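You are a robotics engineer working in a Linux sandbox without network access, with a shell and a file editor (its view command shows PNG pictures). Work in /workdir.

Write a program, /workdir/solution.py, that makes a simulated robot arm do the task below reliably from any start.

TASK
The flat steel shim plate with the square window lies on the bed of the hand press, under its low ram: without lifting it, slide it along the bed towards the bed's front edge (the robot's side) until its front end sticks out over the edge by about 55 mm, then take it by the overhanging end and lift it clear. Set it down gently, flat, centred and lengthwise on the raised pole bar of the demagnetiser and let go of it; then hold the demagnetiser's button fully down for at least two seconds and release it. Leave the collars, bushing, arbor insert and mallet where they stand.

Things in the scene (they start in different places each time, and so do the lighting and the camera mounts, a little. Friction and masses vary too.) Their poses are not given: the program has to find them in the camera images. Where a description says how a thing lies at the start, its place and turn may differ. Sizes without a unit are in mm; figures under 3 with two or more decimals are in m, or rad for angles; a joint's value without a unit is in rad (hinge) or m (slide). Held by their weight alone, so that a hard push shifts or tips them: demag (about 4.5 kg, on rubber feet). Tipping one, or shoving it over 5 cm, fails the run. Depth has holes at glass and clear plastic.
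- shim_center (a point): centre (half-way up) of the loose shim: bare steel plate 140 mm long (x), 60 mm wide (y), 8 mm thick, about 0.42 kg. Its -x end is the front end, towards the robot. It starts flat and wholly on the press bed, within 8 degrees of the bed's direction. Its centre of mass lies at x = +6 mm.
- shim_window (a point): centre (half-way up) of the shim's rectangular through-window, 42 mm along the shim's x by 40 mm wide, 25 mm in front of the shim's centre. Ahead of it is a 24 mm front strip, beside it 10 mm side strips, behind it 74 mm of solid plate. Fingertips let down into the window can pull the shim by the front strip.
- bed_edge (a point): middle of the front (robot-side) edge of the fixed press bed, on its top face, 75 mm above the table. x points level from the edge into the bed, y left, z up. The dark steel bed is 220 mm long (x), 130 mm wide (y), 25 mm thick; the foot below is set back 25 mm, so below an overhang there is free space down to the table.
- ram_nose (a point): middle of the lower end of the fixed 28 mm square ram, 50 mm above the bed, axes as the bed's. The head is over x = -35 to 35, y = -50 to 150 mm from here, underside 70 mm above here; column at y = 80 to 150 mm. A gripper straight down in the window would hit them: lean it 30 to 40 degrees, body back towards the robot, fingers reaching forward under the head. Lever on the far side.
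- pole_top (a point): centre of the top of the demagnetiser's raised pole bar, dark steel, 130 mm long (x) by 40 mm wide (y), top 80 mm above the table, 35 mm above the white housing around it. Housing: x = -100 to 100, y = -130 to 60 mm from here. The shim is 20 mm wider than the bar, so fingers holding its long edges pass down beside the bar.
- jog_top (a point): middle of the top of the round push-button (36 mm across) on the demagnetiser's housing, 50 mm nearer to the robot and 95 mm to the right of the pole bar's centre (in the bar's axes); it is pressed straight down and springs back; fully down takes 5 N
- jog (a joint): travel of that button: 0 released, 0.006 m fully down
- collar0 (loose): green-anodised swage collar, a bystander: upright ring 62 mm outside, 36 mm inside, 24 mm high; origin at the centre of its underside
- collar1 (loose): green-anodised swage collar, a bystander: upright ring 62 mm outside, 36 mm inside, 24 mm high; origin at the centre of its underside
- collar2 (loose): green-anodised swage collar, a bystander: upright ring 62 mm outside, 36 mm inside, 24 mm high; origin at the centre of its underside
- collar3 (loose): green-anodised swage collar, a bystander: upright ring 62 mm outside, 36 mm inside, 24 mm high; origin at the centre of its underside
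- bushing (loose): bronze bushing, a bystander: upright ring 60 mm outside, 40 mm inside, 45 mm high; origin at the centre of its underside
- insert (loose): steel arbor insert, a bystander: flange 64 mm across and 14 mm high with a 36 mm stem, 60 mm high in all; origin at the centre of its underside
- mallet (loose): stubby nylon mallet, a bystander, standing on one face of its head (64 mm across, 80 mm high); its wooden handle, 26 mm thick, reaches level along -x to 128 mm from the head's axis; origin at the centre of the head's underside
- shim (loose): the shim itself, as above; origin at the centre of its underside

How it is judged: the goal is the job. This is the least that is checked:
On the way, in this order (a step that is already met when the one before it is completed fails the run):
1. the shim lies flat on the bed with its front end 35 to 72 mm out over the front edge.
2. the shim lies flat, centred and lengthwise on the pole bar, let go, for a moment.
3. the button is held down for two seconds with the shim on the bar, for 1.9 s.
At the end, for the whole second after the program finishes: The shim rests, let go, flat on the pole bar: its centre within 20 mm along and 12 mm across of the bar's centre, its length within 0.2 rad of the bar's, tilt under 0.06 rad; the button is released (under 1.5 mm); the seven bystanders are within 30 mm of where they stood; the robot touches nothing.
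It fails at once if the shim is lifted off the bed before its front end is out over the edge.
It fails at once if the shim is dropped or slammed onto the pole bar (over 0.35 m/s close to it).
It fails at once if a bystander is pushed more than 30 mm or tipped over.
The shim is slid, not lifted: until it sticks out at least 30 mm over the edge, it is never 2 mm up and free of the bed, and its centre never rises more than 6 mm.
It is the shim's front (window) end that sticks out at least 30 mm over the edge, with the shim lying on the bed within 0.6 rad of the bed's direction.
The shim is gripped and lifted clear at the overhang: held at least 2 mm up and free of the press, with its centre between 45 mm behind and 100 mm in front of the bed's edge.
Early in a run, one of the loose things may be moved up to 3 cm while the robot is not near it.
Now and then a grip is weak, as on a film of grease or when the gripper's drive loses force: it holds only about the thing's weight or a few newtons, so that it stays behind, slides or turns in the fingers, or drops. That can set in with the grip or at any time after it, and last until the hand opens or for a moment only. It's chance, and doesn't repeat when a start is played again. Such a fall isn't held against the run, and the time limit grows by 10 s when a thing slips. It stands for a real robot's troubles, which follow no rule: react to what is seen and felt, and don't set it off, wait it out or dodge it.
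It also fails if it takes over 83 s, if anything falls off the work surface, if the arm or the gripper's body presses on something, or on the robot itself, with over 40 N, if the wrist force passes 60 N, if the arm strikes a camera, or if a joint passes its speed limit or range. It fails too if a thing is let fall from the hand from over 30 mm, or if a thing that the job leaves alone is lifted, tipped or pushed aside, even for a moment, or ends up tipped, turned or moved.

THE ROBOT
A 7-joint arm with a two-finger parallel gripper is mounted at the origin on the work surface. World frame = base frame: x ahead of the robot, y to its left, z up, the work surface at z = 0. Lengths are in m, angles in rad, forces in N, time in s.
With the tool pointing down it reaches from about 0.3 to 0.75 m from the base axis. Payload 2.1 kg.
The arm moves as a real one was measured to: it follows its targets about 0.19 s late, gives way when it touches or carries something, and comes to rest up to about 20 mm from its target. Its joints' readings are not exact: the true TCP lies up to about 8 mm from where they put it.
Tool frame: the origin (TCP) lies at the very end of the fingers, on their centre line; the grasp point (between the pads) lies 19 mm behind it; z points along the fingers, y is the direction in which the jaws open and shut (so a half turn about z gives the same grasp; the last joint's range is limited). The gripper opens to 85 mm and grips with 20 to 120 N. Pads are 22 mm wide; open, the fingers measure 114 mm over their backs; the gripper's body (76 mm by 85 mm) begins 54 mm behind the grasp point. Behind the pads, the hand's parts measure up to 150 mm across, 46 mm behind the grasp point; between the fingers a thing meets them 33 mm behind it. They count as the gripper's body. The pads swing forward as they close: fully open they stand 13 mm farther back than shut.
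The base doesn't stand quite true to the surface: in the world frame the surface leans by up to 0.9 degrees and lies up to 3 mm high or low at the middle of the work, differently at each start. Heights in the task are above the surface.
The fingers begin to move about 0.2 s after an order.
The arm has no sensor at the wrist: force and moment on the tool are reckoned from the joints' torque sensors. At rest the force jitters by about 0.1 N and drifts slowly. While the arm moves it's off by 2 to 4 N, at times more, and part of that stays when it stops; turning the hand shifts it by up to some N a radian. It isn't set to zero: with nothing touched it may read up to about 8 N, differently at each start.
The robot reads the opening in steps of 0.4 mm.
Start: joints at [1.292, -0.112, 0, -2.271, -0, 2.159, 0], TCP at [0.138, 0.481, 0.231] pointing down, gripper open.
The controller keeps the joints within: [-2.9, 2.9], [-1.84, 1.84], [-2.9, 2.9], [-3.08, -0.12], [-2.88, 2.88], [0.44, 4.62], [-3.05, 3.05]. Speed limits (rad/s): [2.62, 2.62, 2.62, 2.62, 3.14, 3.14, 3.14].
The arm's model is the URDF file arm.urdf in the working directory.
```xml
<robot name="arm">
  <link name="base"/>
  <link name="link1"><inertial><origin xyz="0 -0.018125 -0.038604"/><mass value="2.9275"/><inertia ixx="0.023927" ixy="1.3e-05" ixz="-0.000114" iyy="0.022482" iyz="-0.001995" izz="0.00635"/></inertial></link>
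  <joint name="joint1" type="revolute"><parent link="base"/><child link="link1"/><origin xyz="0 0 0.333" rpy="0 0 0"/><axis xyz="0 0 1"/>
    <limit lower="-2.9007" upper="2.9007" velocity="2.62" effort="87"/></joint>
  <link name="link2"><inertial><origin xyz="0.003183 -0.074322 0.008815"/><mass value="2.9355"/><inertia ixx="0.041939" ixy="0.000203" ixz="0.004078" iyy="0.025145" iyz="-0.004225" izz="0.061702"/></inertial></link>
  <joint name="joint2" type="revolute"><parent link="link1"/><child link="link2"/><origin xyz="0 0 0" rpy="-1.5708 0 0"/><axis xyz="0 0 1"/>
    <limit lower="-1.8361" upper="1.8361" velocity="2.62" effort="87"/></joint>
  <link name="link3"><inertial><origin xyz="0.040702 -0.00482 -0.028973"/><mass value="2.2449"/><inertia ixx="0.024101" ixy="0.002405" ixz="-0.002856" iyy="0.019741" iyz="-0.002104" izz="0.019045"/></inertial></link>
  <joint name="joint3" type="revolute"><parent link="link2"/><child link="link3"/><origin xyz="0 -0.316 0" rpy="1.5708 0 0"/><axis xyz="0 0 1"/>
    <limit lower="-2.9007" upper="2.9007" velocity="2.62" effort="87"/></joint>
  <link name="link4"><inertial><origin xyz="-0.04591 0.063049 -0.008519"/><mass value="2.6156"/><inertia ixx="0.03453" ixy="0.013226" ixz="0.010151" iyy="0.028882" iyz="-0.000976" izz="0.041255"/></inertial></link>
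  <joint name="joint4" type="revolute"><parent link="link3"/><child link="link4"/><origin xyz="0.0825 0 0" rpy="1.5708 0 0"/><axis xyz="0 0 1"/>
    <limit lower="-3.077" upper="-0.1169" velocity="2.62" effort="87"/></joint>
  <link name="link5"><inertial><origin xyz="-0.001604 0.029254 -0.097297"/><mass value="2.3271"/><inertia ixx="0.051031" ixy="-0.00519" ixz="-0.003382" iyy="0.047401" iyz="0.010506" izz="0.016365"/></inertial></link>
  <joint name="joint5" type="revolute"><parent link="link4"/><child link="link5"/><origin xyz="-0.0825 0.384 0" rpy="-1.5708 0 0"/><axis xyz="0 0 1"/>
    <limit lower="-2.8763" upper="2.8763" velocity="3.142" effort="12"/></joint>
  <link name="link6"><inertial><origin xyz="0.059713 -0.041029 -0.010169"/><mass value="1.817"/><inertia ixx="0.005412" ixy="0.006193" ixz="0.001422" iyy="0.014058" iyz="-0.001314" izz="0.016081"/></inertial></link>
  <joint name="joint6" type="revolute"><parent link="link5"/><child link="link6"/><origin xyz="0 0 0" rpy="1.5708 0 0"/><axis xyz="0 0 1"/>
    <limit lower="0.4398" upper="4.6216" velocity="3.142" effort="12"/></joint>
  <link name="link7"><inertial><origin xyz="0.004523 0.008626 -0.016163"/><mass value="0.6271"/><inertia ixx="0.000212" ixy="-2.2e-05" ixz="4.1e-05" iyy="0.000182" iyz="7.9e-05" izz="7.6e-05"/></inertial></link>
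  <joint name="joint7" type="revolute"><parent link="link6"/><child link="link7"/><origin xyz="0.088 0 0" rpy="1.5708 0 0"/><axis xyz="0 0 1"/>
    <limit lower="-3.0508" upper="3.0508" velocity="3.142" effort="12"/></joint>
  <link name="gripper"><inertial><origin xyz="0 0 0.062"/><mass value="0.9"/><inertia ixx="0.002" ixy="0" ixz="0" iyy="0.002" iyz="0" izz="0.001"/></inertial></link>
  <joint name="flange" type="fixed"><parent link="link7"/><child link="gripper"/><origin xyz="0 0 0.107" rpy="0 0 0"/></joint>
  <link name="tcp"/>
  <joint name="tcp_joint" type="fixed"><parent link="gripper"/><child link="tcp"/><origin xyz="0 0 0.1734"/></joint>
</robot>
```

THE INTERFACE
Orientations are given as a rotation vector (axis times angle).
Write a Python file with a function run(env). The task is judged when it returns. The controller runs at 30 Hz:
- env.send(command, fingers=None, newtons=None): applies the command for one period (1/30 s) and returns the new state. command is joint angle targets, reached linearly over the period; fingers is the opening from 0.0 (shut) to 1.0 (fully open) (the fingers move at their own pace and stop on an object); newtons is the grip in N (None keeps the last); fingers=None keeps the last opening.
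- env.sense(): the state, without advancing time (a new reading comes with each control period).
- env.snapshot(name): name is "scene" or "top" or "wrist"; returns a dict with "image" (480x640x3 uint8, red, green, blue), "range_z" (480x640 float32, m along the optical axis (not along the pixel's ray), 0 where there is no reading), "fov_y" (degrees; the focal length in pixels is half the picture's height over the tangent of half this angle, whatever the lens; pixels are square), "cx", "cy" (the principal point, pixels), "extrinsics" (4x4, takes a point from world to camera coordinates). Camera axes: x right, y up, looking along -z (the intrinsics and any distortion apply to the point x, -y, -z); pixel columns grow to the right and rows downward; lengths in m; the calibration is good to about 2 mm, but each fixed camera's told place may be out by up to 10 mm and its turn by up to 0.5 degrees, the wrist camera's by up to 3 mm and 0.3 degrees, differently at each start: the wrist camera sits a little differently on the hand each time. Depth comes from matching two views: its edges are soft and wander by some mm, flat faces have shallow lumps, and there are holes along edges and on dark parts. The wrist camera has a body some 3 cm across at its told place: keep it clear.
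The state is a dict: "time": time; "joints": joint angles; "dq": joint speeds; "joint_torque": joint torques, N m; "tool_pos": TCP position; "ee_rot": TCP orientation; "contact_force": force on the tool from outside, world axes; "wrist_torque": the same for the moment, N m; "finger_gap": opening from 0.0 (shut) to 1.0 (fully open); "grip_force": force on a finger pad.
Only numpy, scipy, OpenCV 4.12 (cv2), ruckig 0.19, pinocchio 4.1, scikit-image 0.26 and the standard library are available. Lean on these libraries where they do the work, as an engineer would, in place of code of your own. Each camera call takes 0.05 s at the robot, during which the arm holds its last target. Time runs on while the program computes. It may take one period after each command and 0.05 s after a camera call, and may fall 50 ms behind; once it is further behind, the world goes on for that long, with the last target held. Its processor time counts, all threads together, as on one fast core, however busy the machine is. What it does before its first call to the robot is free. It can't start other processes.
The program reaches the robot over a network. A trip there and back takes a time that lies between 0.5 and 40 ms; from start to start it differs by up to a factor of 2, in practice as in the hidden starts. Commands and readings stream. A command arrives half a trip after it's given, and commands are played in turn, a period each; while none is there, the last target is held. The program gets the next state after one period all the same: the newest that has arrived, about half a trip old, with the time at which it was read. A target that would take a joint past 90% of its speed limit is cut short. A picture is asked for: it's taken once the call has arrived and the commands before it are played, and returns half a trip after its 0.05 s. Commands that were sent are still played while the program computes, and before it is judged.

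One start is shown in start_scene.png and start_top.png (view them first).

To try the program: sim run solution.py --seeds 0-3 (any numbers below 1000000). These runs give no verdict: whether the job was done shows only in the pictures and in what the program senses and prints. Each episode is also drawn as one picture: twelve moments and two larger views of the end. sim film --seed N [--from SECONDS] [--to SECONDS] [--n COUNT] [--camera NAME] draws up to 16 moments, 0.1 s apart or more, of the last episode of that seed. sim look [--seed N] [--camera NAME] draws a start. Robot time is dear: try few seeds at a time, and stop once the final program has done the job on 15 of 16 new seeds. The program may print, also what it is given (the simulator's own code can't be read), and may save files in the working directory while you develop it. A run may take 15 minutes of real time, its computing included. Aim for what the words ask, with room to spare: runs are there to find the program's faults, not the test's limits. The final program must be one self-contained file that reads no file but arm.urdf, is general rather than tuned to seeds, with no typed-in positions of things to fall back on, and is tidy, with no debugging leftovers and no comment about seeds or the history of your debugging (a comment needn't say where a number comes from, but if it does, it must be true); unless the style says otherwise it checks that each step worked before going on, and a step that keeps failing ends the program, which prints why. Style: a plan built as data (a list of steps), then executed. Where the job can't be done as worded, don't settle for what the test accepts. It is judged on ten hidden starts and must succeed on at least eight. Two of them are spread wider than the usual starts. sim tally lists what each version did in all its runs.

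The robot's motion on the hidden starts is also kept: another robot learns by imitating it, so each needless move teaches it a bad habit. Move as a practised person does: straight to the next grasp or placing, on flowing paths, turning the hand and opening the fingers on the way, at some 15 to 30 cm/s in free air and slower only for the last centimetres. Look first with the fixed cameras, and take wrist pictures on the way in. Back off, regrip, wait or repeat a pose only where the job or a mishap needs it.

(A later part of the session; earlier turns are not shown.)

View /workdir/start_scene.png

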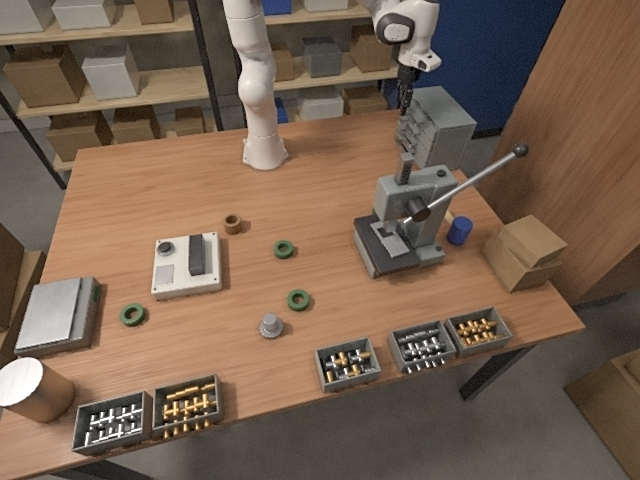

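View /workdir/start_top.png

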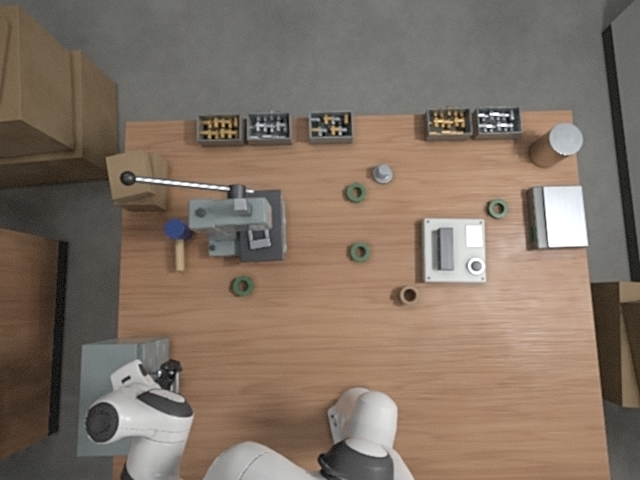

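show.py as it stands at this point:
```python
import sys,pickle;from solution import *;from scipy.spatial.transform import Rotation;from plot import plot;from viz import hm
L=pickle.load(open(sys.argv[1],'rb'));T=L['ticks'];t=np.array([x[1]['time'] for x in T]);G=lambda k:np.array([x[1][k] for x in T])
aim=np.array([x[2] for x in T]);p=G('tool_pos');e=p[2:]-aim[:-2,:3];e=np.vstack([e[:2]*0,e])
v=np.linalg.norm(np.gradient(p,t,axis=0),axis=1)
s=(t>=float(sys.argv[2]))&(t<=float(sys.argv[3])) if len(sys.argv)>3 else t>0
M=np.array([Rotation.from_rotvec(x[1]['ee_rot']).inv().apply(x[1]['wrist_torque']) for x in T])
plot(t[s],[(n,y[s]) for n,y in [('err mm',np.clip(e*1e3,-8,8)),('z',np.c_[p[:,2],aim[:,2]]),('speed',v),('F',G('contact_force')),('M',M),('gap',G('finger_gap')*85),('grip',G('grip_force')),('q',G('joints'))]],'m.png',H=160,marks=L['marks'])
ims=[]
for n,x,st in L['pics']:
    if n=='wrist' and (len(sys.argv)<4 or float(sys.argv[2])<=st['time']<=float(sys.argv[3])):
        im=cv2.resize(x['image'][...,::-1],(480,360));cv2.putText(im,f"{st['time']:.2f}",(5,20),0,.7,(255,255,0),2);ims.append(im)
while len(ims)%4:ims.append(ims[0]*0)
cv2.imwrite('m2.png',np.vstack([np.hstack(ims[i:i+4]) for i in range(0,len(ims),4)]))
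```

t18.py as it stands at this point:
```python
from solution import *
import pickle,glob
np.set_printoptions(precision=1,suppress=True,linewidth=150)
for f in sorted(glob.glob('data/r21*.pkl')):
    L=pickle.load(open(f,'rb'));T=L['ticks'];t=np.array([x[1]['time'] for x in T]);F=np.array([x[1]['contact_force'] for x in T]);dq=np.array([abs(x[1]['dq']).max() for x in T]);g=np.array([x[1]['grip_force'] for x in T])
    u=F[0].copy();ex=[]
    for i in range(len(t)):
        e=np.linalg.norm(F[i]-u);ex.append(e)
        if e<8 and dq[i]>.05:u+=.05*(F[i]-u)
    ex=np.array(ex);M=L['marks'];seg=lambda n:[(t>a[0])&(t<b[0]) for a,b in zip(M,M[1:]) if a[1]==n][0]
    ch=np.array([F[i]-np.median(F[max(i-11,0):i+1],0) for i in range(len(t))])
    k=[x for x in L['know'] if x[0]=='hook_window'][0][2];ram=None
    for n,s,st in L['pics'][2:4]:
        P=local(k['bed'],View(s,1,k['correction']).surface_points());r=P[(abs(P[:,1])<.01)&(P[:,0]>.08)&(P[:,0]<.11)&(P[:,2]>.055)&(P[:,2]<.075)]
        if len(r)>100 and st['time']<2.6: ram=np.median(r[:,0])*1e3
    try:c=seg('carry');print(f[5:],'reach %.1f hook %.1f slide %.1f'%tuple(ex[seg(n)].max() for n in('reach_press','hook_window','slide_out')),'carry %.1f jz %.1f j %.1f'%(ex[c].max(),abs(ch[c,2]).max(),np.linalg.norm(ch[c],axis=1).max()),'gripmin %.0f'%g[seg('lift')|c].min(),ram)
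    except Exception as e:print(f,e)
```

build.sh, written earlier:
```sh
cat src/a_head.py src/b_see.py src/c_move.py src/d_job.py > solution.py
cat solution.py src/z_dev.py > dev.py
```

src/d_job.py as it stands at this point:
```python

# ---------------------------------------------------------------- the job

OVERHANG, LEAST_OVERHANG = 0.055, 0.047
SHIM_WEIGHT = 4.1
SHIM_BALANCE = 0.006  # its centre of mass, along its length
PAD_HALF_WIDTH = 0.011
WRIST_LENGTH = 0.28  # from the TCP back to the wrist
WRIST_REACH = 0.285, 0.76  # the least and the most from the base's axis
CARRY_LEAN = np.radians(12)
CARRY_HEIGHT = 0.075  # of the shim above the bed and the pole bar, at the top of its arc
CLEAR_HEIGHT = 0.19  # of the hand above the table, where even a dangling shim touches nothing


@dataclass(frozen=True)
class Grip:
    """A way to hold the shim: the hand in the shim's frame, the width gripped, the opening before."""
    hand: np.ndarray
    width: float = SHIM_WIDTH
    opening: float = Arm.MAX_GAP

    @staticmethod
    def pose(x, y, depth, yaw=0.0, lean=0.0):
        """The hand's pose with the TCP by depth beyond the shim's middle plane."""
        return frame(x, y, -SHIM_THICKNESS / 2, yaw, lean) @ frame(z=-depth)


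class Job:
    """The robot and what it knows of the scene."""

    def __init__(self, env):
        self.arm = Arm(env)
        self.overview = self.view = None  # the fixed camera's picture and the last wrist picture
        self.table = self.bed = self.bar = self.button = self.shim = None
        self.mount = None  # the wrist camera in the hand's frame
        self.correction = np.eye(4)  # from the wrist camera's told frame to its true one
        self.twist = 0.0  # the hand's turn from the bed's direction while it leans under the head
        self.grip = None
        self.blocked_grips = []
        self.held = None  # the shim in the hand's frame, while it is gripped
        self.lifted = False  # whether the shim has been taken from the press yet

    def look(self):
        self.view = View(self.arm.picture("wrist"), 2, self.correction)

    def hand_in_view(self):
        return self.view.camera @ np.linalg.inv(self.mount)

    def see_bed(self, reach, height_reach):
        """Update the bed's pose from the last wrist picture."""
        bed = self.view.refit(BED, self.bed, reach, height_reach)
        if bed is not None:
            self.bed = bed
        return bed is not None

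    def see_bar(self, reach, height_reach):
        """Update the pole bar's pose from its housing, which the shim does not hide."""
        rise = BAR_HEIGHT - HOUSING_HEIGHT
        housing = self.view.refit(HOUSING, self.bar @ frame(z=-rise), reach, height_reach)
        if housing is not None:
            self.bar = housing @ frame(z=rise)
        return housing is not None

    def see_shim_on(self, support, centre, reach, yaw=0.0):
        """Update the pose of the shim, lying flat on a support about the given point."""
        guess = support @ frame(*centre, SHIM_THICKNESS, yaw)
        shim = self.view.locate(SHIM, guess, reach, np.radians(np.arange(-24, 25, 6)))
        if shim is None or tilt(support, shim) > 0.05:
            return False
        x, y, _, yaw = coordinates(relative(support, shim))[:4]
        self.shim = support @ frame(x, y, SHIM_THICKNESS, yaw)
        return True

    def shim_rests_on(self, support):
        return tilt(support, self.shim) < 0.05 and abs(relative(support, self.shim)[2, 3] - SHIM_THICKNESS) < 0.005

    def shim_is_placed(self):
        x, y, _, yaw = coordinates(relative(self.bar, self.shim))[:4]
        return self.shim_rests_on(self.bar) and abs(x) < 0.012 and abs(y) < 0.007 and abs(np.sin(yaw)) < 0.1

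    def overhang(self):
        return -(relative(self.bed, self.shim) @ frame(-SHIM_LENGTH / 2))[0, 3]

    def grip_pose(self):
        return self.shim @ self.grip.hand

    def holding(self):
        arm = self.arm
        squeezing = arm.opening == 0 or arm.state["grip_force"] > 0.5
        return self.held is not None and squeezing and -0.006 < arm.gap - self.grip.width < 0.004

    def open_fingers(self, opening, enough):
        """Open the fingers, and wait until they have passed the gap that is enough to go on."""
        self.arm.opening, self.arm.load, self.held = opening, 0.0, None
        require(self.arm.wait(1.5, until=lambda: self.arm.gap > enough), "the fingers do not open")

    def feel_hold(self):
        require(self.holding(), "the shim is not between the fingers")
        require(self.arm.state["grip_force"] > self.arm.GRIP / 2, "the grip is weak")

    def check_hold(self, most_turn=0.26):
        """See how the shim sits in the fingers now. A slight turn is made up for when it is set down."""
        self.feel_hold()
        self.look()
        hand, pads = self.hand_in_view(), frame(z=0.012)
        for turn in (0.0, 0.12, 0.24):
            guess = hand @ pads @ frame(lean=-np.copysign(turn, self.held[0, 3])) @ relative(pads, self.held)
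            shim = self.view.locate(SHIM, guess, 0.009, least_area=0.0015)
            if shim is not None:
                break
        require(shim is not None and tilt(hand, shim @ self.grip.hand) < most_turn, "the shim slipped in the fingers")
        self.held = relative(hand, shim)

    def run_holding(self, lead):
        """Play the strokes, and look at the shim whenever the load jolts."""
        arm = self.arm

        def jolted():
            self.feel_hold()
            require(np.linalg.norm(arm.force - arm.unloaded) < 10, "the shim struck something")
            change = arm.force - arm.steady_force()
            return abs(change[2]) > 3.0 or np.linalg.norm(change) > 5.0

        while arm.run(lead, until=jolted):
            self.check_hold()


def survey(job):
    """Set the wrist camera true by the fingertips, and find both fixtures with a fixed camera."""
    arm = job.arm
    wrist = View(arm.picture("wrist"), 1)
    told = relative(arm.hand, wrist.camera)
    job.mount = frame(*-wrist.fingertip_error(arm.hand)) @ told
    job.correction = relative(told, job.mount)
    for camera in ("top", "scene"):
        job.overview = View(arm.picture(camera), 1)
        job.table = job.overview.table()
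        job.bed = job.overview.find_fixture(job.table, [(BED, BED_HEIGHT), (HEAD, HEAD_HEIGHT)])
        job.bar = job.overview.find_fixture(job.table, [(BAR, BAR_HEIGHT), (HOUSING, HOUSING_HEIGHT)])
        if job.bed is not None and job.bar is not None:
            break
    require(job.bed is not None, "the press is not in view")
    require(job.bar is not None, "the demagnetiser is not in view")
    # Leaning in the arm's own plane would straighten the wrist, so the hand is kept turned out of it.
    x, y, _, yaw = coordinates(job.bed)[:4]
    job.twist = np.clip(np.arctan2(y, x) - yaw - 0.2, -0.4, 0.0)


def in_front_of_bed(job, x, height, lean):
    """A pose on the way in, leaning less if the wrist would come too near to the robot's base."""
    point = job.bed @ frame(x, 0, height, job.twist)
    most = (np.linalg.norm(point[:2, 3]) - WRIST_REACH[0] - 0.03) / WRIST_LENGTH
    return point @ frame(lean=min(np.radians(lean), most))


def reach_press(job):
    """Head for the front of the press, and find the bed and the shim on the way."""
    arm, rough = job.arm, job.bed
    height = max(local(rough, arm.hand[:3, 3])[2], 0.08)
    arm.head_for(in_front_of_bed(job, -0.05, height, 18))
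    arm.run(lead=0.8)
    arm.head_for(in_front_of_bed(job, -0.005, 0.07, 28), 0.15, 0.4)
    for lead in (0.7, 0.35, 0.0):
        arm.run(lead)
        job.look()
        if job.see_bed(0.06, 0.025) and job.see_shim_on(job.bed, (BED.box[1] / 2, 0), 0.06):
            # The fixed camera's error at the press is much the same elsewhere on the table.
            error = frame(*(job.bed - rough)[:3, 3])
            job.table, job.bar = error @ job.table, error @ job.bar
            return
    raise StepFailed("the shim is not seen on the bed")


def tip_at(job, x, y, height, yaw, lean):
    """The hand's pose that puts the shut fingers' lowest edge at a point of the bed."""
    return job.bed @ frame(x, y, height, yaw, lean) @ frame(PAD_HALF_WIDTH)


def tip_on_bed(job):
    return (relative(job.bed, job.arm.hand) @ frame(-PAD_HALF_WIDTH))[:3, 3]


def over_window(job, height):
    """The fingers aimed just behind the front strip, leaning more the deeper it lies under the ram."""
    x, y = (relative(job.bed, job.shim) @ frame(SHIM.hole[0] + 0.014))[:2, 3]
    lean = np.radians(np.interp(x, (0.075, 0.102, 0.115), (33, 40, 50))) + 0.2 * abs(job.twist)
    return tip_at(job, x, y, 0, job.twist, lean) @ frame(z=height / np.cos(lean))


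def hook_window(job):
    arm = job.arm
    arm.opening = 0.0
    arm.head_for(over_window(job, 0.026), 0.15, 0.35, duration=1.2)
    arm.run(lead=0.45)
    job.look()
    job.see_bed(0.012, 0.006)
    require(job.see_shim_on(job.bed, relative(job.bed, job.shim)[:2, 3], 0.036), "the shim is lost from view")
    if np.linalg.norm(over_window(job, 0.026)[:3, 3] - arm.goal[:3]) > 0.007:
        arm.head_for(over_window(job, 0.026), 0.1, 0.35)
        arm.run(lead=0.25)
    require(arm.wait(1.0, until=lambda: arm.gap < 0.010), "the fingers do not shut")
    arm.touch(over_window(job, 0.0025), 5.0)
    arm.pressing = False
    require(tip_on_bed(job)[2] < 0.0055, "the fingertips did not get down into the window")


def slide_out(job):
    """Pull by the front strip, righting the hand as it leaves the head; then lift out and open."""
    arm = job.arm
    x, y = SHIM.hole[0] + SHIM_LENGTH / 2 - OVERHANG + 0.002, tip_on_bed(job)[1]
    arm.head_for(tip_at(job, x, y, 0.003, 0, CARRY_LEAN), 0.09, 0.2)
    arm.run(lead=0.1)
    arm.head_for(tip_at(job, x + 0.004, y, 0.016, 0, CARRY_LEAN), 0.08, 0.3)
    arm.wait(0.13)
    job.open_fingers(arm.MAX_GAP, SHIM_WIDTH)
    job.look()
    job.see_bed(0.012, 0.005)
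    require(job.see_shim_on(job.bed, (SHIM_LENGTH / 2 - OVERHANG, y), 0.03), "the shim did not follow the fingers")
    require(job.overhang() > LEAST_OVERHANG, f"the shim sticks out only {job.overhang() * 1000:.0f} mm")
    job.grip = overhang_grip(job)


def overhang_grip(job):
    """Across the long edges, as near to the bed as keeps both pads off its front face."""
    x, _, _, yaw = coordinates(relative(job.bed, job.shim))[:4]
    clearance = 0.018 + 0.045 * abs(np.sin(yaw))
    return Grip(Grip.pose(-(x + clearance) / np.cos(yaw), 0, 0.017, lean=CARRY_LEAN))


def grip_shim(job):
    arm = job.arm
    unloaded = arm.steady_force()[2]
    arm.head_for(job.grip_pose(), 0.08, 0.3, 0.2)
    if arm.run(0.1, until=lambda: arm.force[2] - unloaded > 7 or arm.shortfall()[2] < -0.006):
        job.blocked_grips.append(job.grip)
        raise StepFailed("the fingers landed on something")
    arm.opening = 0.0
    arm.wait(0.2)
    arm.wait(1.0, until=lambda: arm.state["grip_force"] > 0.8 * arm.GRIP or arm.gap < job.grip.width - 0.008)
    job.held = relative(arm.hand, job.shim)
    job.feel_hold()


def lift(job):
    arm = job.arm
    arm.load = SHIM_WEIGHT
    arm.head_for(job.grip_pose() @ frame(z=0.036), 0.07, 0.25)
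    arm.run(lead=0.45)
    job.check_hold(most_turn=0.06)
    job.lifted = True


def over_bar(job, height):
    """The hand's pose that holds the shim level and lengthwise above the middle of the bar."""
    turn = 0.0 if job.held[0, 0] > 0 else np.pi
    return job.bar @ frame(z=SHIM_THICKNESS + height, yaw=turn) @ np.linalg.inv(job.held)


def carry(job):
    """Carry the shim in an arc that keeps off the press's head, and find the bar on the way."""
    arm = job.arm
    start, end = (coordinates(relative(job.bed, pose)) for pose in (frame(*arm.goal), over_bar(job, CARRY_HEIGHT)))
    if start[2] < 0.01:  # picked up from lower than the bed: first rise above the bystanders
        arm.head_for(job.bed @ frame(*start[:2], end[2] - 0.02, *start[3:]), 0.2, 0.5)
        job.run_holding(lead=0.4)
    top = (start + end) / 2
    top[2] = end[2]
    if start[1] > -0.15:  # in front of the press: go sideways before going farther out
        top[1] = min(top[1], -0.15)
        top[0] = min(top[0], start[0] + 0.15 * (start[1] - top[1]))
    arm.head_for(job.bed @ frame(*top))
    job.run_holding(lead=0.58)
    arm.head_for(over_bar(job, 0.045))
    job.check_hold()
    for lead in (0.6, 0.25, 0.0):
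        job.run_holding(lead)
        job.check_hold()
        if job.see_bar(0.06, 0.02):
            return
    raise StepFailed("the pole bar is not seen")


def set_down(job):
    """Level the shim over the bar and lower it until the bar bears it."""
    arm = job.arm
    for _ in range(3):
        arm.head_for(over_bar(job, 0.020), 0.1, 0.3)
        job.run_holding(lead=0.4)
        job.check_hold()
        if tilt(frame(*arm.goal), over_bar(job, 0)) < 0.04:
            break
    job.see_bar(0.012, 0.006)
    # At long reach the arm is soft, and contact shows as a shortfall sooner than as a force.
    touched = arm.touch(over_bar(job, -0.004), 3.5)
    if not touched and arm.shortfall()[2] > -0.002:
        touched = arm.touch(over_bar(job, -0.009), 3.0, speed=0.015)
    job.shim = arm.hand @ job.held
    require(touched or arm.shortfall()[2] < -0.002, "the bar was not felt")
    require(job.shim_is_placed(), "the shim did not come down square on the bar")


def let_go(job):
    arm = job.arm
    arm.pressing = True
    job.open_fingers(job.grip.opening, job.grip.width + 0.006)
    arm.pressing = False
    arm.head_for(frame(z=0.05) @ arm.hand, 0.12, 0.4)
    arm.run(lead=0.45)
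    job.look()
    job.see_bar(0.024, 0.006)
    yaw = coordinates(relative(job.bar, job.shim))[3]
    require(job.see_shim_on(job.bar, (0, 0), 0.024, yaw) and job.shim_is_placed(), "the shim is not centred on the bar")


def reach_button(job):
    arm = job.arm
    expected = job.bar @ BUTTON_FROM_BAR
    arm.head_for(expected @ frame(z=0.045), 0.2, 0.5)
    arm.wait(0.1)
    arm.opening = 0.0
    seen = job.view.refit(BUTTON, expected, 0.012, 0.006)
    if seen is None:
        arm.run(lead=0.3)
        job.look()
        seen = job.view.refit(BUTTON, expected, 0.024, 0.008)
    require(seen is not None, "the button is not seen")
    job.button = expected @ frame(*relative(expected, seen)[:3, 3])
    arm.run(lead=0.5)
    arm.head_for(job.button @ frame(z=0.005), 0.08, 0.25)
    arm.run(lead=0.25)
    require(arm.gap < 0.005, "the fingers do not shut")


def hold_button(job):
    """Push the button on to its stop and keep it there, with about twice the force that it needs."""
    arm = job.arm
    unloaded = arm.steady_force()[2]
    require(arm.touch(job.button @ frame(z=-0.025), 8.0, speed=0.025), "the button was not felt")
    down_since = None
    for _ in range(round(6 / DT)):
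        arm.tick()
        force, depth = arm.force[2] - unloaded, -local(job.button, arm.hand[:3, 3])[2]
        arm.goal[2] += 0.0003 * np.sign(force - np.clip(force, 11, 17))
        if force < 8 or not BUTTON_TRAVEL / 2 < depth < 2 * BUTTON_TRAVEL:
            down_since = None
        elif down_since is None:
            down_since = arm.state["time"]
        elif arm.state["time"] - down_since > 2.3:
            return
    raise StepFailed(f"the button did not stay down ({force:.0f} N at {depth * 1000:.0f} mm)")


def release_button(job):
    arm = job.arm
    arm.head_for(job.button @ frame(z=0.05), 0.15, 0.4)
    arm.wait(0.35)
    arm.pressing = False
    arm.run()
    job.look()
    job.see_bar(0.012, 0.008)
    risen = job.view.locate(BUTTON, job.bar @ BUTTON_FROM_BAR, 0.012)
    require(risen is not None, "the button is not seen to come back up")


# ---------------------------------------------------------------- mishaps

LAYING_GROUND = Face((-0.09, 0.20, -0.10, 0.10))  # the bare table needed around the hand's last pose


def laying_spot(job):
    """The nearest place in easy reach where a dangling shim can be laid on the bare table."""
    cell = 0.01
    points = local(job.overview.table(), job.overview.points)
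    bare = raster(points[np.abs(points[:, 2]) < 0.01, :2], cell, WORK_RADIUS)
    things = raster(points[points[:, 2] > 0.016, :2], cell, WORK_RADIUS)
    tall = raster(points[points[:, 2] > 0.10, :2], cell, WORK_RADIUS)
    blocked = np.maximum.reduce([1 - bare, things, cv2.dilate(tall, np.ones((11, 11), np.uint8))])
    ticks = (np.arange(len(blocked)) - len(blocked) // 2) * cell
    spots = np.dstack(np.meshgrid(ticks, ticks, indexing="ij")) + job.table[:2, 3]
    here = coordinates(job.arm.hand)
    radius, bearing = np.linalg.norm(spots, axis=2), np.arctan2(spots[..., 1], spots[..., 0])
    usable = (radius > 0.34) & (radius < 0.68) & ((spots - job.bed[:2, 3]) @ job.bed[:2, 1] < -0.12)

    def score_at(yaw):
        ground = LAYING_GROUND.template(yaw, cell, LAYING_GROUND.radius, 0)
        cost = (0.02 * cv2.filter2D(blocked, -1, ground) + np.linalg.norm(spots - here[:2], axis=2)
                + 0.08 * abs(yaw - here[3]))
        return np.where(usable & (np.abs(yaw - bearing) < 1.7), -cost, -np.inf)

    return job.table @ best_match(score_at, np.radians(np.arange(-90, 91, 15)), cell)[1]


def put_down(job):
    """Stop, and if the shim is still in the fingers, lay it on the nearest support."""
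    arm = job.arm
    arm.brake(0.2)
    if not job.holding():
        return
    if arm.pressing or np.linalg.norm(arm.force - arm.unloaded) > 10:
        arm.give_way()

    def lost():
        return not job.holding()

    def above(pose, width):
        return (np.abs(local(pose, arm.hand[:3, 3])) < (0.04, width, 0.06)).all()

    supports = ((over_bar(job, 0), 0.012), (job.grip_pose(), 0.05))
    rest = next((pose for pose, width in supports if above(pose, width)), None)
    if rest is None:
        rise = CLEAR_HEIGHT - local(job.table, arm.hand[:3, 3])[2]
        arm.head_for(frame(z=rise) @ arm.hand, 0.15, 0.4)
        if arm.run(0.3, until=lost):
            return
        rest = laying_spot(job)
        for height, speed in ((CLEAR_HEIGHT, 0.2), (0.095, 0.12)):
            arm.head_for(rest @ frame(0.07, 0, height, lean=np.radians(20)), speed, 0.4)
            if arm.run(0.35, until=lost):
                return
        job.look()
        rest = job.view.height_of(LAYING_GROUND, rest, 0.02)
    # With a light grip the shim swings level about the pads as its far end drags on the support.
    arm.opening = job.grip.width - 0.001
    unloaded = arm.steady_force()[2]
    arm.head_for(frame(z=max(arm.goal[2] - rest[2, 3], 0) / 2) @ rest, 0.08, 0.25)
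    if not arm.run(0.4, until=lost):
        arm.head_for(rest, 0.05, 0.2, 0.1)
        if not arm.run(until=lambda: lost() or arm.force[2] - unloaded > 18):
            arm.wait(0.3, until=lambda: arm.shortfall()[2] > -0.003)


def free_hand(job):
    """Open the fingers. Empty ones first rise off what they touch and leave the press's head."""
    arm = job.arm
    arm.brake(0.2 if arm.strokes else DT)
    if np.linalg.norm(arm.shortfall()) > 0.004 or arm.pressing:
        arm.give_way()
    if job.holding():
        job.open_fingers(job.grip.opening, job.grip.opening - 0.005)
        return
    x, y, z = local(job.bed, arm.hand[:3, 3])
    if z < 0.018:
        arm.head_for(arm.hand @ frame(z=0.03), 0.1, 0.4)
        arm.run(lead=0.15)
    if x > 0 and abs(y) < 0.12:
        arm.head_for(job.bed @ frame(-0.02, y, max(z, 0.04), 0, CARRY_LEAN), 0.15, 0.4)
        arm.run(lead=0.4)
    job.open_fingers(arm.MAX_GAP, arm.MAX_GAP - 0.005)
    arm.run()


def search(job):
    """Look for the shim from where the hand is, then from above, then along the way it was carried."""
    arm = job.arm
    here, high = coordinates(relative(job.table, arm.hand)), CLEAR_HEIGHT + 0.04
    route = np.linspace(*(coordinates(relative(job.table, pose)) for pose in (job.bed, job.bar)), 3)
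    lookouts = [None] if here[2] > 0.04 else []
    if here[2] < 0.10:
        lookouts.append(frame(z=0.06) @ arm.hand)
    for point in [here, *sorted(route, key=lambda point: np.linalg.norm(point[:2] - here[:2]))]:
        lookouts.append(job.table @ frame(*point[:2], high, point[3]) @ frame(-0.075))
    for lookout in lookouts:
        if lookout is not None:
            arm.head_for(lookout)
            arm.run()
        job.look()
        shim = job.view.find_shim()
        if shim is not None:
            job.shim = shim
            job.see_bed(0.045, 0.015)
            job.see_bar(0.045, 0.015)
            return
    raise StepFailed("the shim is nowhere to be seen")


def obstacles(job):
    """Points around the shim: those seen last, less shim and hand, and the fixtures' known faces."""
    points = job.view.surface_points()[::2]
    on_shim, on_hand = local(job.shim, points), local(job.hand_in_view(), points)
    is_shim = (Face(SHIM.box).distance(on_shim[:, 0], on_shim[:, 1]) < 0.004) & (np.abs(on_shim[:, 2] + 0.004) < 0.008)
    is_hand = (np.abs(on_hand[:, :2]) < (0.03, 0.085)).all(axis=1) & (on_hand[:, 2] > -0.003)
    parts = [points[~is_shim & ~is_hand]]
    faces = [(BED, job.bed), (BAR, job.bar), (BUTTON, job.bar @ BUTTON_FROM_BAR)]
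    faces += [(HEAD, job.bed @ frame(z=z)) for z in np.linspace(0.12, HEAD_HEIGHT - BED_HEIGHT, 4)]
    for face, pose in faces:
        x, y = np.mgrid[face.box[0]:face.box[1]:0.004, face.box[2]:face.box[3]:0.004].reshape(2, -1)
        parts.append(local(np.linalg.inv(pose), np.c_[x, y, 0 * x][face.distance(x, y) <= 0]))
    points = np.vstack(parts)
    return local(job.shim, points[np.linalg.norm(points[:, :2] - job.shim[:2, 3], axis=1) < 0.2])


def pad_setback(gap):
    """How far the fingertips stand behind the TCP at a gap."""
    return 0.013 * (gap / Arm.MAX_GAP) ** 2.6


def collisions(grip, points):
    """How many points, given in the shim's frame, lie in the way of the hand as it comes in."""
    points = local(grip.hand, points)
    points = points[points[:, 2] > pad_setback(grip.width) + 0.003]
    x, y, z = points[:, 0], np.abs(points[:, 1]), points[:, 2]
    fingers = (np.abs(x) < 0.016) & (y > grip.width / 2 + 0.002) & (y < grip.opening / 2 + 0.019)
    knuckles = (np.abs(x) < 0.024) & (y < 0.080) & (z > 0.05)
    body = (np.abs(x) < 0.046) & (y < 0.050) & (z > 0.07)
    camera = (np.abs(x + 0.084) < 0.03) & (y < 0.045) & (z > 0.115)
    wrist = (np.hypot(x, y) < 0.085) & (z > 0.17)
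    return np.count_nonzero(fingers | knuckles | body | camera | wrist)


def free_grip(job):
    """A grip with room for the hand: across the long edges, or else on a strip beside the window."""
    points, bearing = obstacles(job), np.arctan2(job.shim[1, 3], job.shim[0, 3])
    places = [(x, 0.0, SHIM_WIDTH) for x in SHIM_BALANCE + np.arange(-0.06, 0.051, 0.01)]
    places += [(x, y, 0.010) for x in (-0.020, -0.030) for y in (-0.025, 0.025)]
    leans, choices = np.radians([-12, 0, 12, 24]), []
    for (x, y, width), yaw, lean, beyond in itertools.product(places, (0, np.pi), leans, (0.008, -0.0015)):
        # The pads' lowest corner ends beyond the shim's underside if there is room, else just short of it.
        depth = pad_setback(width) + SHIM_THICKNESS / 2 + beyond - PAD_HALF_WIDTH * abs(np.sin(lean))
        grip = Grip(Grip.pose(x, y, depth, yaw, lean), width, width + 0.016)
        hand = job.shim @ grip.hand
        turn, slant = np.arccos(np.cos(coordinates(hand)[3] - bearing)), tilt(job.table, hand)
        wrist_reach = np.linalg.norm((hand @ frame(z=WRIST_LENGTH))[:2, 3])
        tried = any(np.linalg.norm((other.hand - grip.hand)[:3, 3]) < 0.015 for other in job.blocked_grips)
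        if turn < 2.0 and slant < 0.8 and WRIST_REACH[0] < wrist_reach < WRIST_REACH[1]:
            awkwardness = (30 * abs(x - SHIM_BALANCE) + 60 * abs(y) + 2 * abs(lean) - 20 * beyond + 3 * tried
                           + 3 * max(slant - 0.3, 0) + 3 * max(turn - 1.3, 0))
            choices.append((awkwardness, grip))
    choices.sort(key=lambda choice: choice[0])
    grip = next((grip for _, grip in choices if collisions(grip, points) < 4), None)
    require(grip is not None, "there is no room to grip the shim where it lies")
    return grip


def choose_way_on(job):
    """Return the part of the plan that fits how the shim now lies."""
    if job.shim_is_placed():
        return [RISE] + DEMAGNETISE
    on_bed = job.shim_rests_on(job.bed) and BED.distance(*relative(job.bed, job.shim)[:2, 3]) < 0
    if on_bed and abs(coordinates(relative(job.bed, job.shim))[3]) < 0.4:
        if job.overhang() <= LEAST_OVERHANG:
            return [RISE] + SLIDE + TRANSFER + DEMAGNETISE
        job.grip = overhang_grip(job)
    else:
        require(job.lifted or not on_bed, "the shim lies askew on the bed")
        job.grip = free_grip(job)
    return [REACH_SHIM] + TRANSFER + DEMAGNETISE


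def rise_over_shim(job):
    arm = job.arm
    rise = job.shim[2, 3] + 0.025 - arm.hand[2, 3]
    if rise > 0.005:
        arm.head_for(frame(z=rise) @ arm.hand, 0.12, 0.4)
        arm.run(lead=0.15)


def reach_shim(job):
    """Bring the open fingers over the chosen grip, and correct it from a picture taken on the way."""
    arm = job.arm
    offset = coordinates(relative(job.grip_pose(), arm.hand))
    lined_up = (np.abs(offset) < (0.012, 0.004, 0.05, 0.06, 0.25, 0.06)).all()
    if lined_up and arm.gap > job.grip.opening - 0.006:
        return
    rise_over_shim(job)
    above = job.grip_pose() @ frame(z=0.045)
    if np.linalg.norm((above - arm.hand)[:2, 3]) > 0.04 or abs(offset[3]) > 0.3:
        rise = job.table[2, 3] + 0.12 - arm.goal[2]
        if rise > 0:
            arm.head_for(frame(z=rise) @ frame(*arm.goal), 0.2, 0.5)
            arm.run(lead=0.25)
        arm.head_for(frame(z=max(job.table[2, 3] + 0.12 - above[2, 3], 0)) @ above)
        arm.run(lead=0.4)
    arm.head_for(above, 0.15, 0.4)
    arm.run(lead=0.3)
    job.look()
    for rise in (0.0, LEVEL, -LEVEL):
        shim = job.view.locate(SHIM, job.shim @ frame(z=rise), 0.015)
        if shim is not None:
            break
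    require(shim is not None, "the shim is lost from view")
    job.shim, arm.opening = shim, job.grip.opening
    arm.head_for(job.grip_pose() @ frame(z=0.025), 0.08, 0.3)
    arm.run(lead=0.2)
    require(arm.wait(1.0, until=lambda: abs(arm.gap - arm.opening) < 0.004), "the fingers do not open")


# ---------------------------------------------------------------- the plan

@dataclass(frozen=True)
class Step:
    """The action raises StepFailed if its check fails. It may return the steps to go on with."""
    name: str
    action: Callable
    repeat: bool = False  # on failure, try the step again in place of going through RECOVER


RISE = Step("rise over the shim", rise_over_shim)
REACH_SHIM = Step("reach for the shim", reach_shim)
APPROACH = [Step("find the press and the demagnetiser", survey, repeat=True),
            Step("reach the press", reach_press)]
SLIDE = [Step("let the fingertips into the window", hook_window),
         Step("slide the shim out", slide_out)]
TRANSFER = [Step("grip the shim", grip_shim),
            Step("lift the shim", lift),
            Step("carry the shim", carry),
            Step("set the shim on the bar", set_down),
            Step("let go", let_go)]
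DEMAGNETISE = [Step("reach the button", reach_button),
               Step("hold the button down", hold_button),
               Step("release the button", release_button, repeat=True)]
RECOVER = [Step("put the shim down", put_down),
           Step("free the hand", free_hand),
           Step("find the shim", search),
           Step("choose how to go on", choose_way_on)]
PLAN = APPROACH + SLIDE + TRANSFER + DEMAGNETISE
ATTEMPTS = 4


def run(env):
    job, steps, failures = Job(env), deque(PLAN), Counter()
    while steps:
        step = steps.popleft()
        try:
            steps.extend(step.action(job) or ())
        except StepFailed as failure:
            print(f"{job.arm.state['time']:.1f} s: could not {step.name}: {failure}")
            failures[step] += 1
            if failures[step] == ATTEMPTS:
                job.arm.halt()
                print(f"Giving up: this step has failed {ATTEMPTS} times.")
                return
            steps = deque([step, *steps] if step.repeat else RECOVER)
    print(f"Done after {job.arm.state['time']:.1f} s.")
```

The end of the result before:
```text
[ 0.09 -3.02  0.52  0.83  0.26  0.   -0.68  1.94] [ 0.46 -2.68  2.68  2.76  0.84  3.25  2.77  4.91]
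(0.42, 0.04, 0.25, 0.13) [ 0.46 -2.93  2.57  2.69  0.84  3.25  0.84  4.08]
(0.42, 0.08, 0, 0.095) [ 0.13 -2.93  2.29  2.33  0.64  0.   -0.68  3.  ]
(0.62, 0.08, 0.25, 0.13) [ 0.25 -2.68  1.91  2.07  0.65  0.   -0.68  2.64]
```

```bash
cd /workdir; sed 's/job.twist = np.clip(.*/job.twist = -0.4/' dev.py > fa.py; sim run fa.py --seeds 6 | tee o1; python show.py $(grep -o 'data/r.*pkl' o1) 0 10
```

View /workdir/m.png

```text
seed 6: ran (24.57 s, 0.44 s of it while the program computed)
  peaks (forces smoothed over 0.04 s; joint_speed as a share of its limit): {'wrist_N': 12.82, 'joint_speed': 0.44}
  printed:
      bed [436.0, 138.5, 78.7, -2.2, -0.2, 0.2] shim [128.2, 3.4, 8.0, -2.3] tip [84.7  7.9  5. ] twist -0.4
      overhang 47.3 [22.3, 10.1, 8.0, 5.5]
    9.4 s: could not lift the shim: the grip is weak
      shim [458.1, 146.8, 87.8, 5.2, -0.1, -0.1] grip ([-43.0, 0.0, -20.6, 0.0, 12.0, -0.0], 0.06)
      bar [475.4, -306.6, 83.0, 8.0, -0.6, -0.7] shim [0.3, -0.7, 8.0, 0.1]
      button [-50.7, -94.0, -13.1] tcp [-0.1, -0.4, -7.1]
    Done after 23.1 s.
    data/r22136_13803.pkl
seed 6 drawn, picture: /workdir/pics/film_37_6.png
1 run
```

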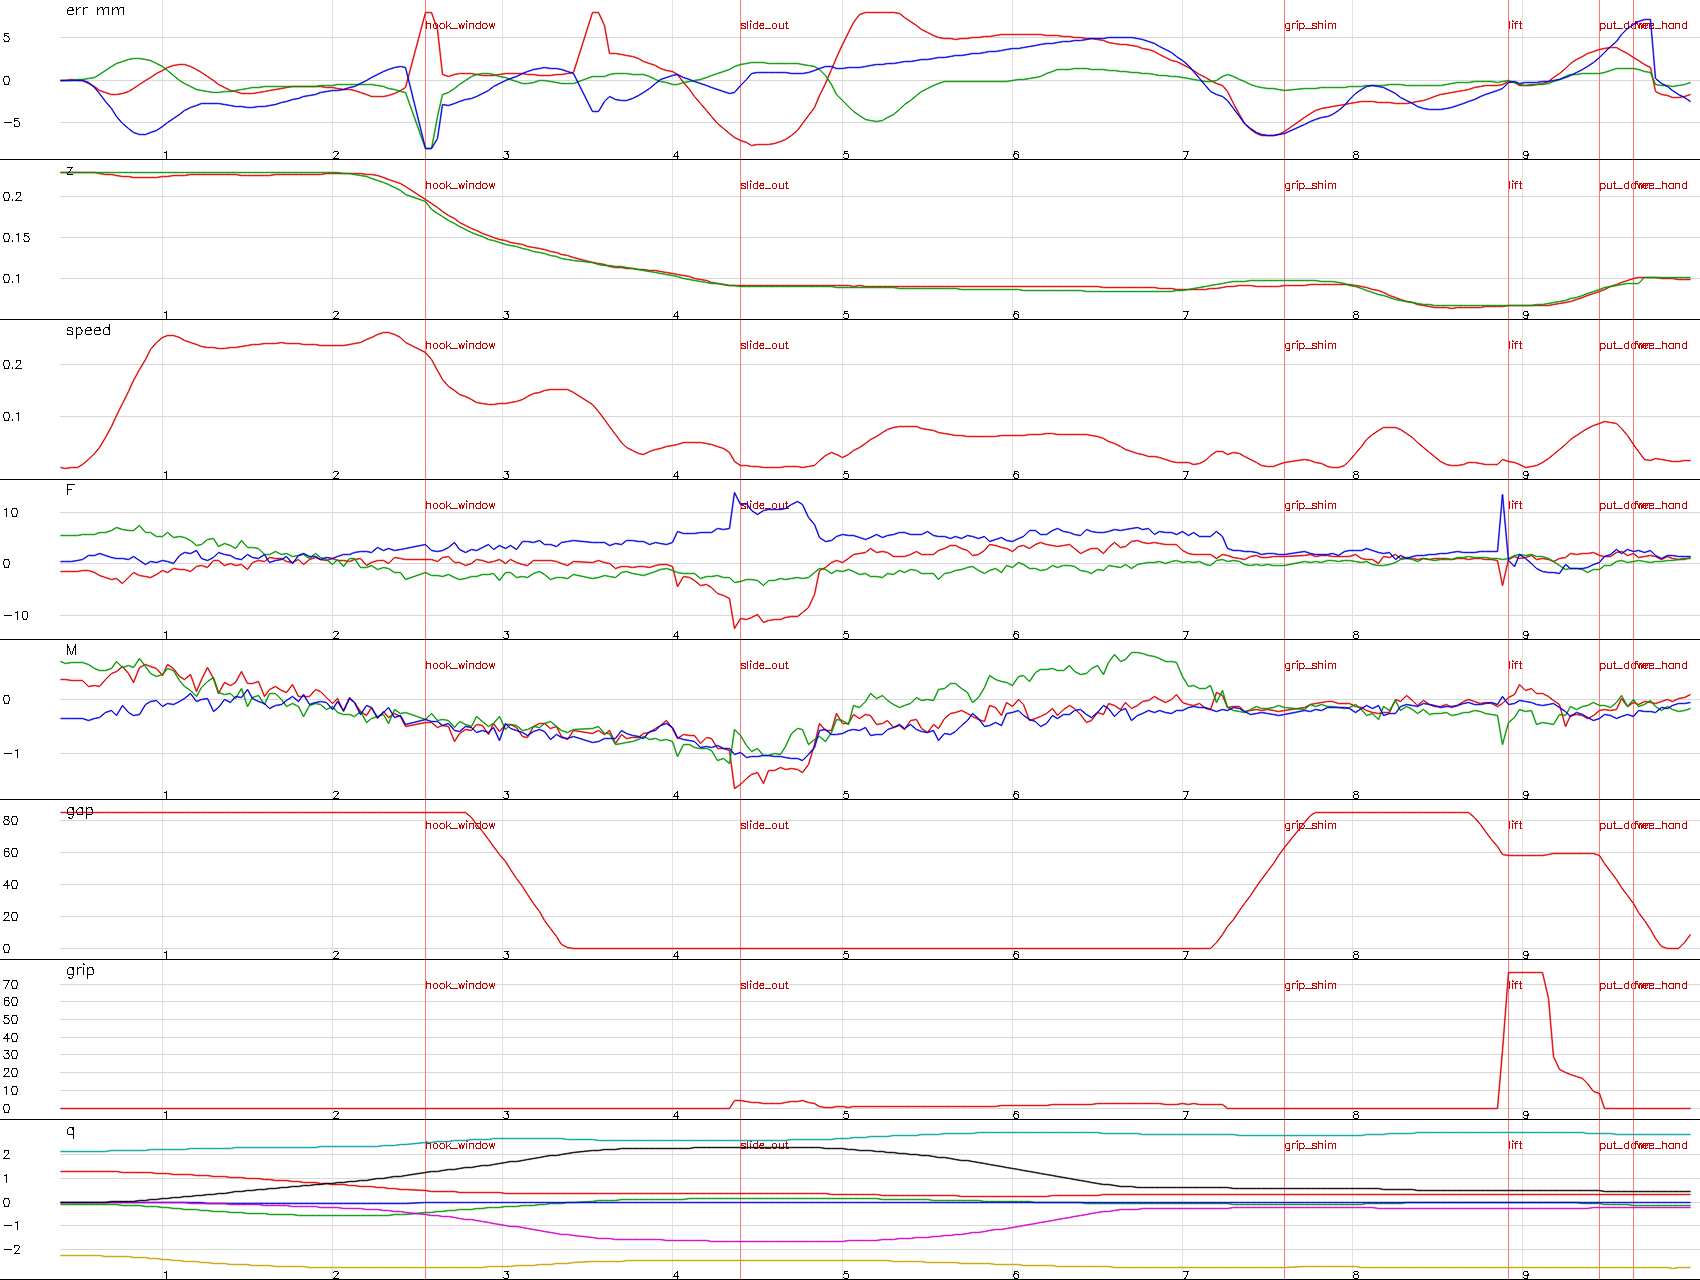

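```bash
cd /workdir; python - <<'E'
s=open('src/d_job.py').read()
s=s.replace("""    lean = np.radians(np.interp(x, (0.075, 0.102, 0.115), (33, 40, 50))) + 0.2 * abs(job.twist)
    return tip_at(job, x, y, 0, job.twist, lean)""","""    twist = max(job.twist, np.interp(x, (0.075, 0.103), (-0.4, 0.0)))  # keeps the knuckles off the column
    lean = np.radians(np.interp(x, (0.075, 0.102, 0.115), (33, 40, 50))) + 0.3 * abs(twist)
    return tip_at(job, x, y, 0, twist, lean)""")
open('src/d_job.py','w').write(s)
E
sh build.sh; python t19.py;  sed 's/job.twist = np.clip(.*/job.twist = -0.4/' dev.py > fa.py; sim run fa.py --seeds 6-7 | tee o1; sed -i "s/r21\*/r22*/" t18.py; python t18.py | tail -3
```

```text
[ 0.09 -3.02  0.52  0.83  0.26  0.   -3.19  1.94] [  1.75  -2.68   2.85   3.01   0.92 370.06   2.73  13.52]
(0.38, 0.04, 0.12, 0.13) [ 0.41 -3.01  2.83  2.98  0.77 20.95  1.19  4.99]
(0.38, 0.04, 0.25, 0.13) [ 0.61 -3.02  1.42  1.03  0.88 21.4  -0.56  6.64]
(0.38, 0.08, 0.25, 0.13) [ 0.49 -2.99  2.84  3.    0.78 28.42  1.    5.35]
(0.42, 0.04, 0.12, 0.13) [ 0.29 -2.93  2.85  2.93  0.68  4.61  1.2   3.61]
(0.42, 0.04, 0.25, 0.13) [ 1.75 -2.93  2.84  3.01  0.92 31.13 -1.45  4.05]
(0.42, 0.08, 0, 0.095) [ 0.13 -2.93  2.29  2.34  0.64  0.   -0.68  3.02]
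(0.42, 0.08, 0.25, 0.13) [  0.48  -2.93   2.83   2.97   0.89 370.06  -1.31  13.52]
(0.5, 0.04, 0.12, 0.13) [ 0.42 -2.8   2.83  2.82  0.66  4.87  1.1   5.21]
(0.5, 0.04, 0.25, 0.13) [ 0.5  -2.8   2.84  2.77  0.62  7.99  2.3   3.86]
(0.5, 0.08, 0.25, 0.13) [ 0.38 -2.77  2.84  2.78  0.62  6.37  1.64  3.46]
(0.62, 0.04, 0.25, 0.13) [ 0.41 -2.68  0.83  0.85  0.41  0.   -0.81  2.92]
(0.62, 0.08, 0.12, 0.13) [ 0.66 -2.68  1.56  1.67  0.86 10.04 -3.19 11.69]
(0.62, 0.08, 0.25, 0.13) [ 0.34 -2.68  0.88  0.84  0.46  0.   -1.34  2.45]
seed 6: ran (21.1 s, 0.29 s of it while the program computed)
  peaks (forces smoothed over 0.04 s; joint_speed as a share of its limit): {'wrist_N': 13.35, 'joint_speed': 0.54}
  printed:
      bed [434.7, 138.5, 78.4, -2.1, -0.4, 0.2] shim [128.0, 3.0, 8.0, -2.5] tip [94.6  4.3  1.6] twist -0.4
      overhang 54.7 [15.2, 3.4, 8.0, -1.0]
      bar [475.6, -306.5, 83.1, 7.9, -0.6, -0.7] shim [0.1, -0.4, 8.0, 0.4]
      button [-50.6, -94.5, -13.1] tcp [-0.2, -0.5, -7.2]
    Done after 19.6 s.
    data/r22188_14906.pkl
seed 7: ran (21.72 s, 0.28 s of it while the program computed)
  peaks (forces smoothed over 0.04 s; joint_speed as a share of its limit): {'wrist_N': 13.9, 'joint_speed': 0.35}
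  printed:
      bed [494.3, 280.3, 78.9, -4.7, 1.1, 0.8] shim [107.8, 9.5, 8.0, 5.0] tip [74.1  7.8  1.9] twist -0.4
      overhang 52.6 [17.4, 5.2, 8.0, 0.3]
      bar [526.4, -268.9, 78.0, -4.9, 0.8, -0.1] shim [1.5, -0.2, 8.0, 0.6]
      button [-50.5, -94.4, -13.1] tcp [-0.3, -0.6, -6.6]
    Done after 20.3 s.
    data/r22188_14907.pkl
seed 6 drawn, picture: /workdir/pics/film_39_6.png
seed 7 drawn, picture: /workdir/pics/film_39_7.png
2 run
r22136_13803.pkl reach 4.5 hook 14.0 slide 11.3 carry 3.8 jz 1.2 j 2.3 gripmin 10 100.36085205067656
r22188_14906.pkl reach 4.1 hook 3.6 slide 2.4 carry 3.5 jz 1.6 j 2.5 gripmin 77 101.29886643178091
r22188_14907.pkl reach 2.9 hook 2.3 slide 2.8 carry 3.5 jz 1.7 j 2.5 gripmin 76 99.40408587313563
```

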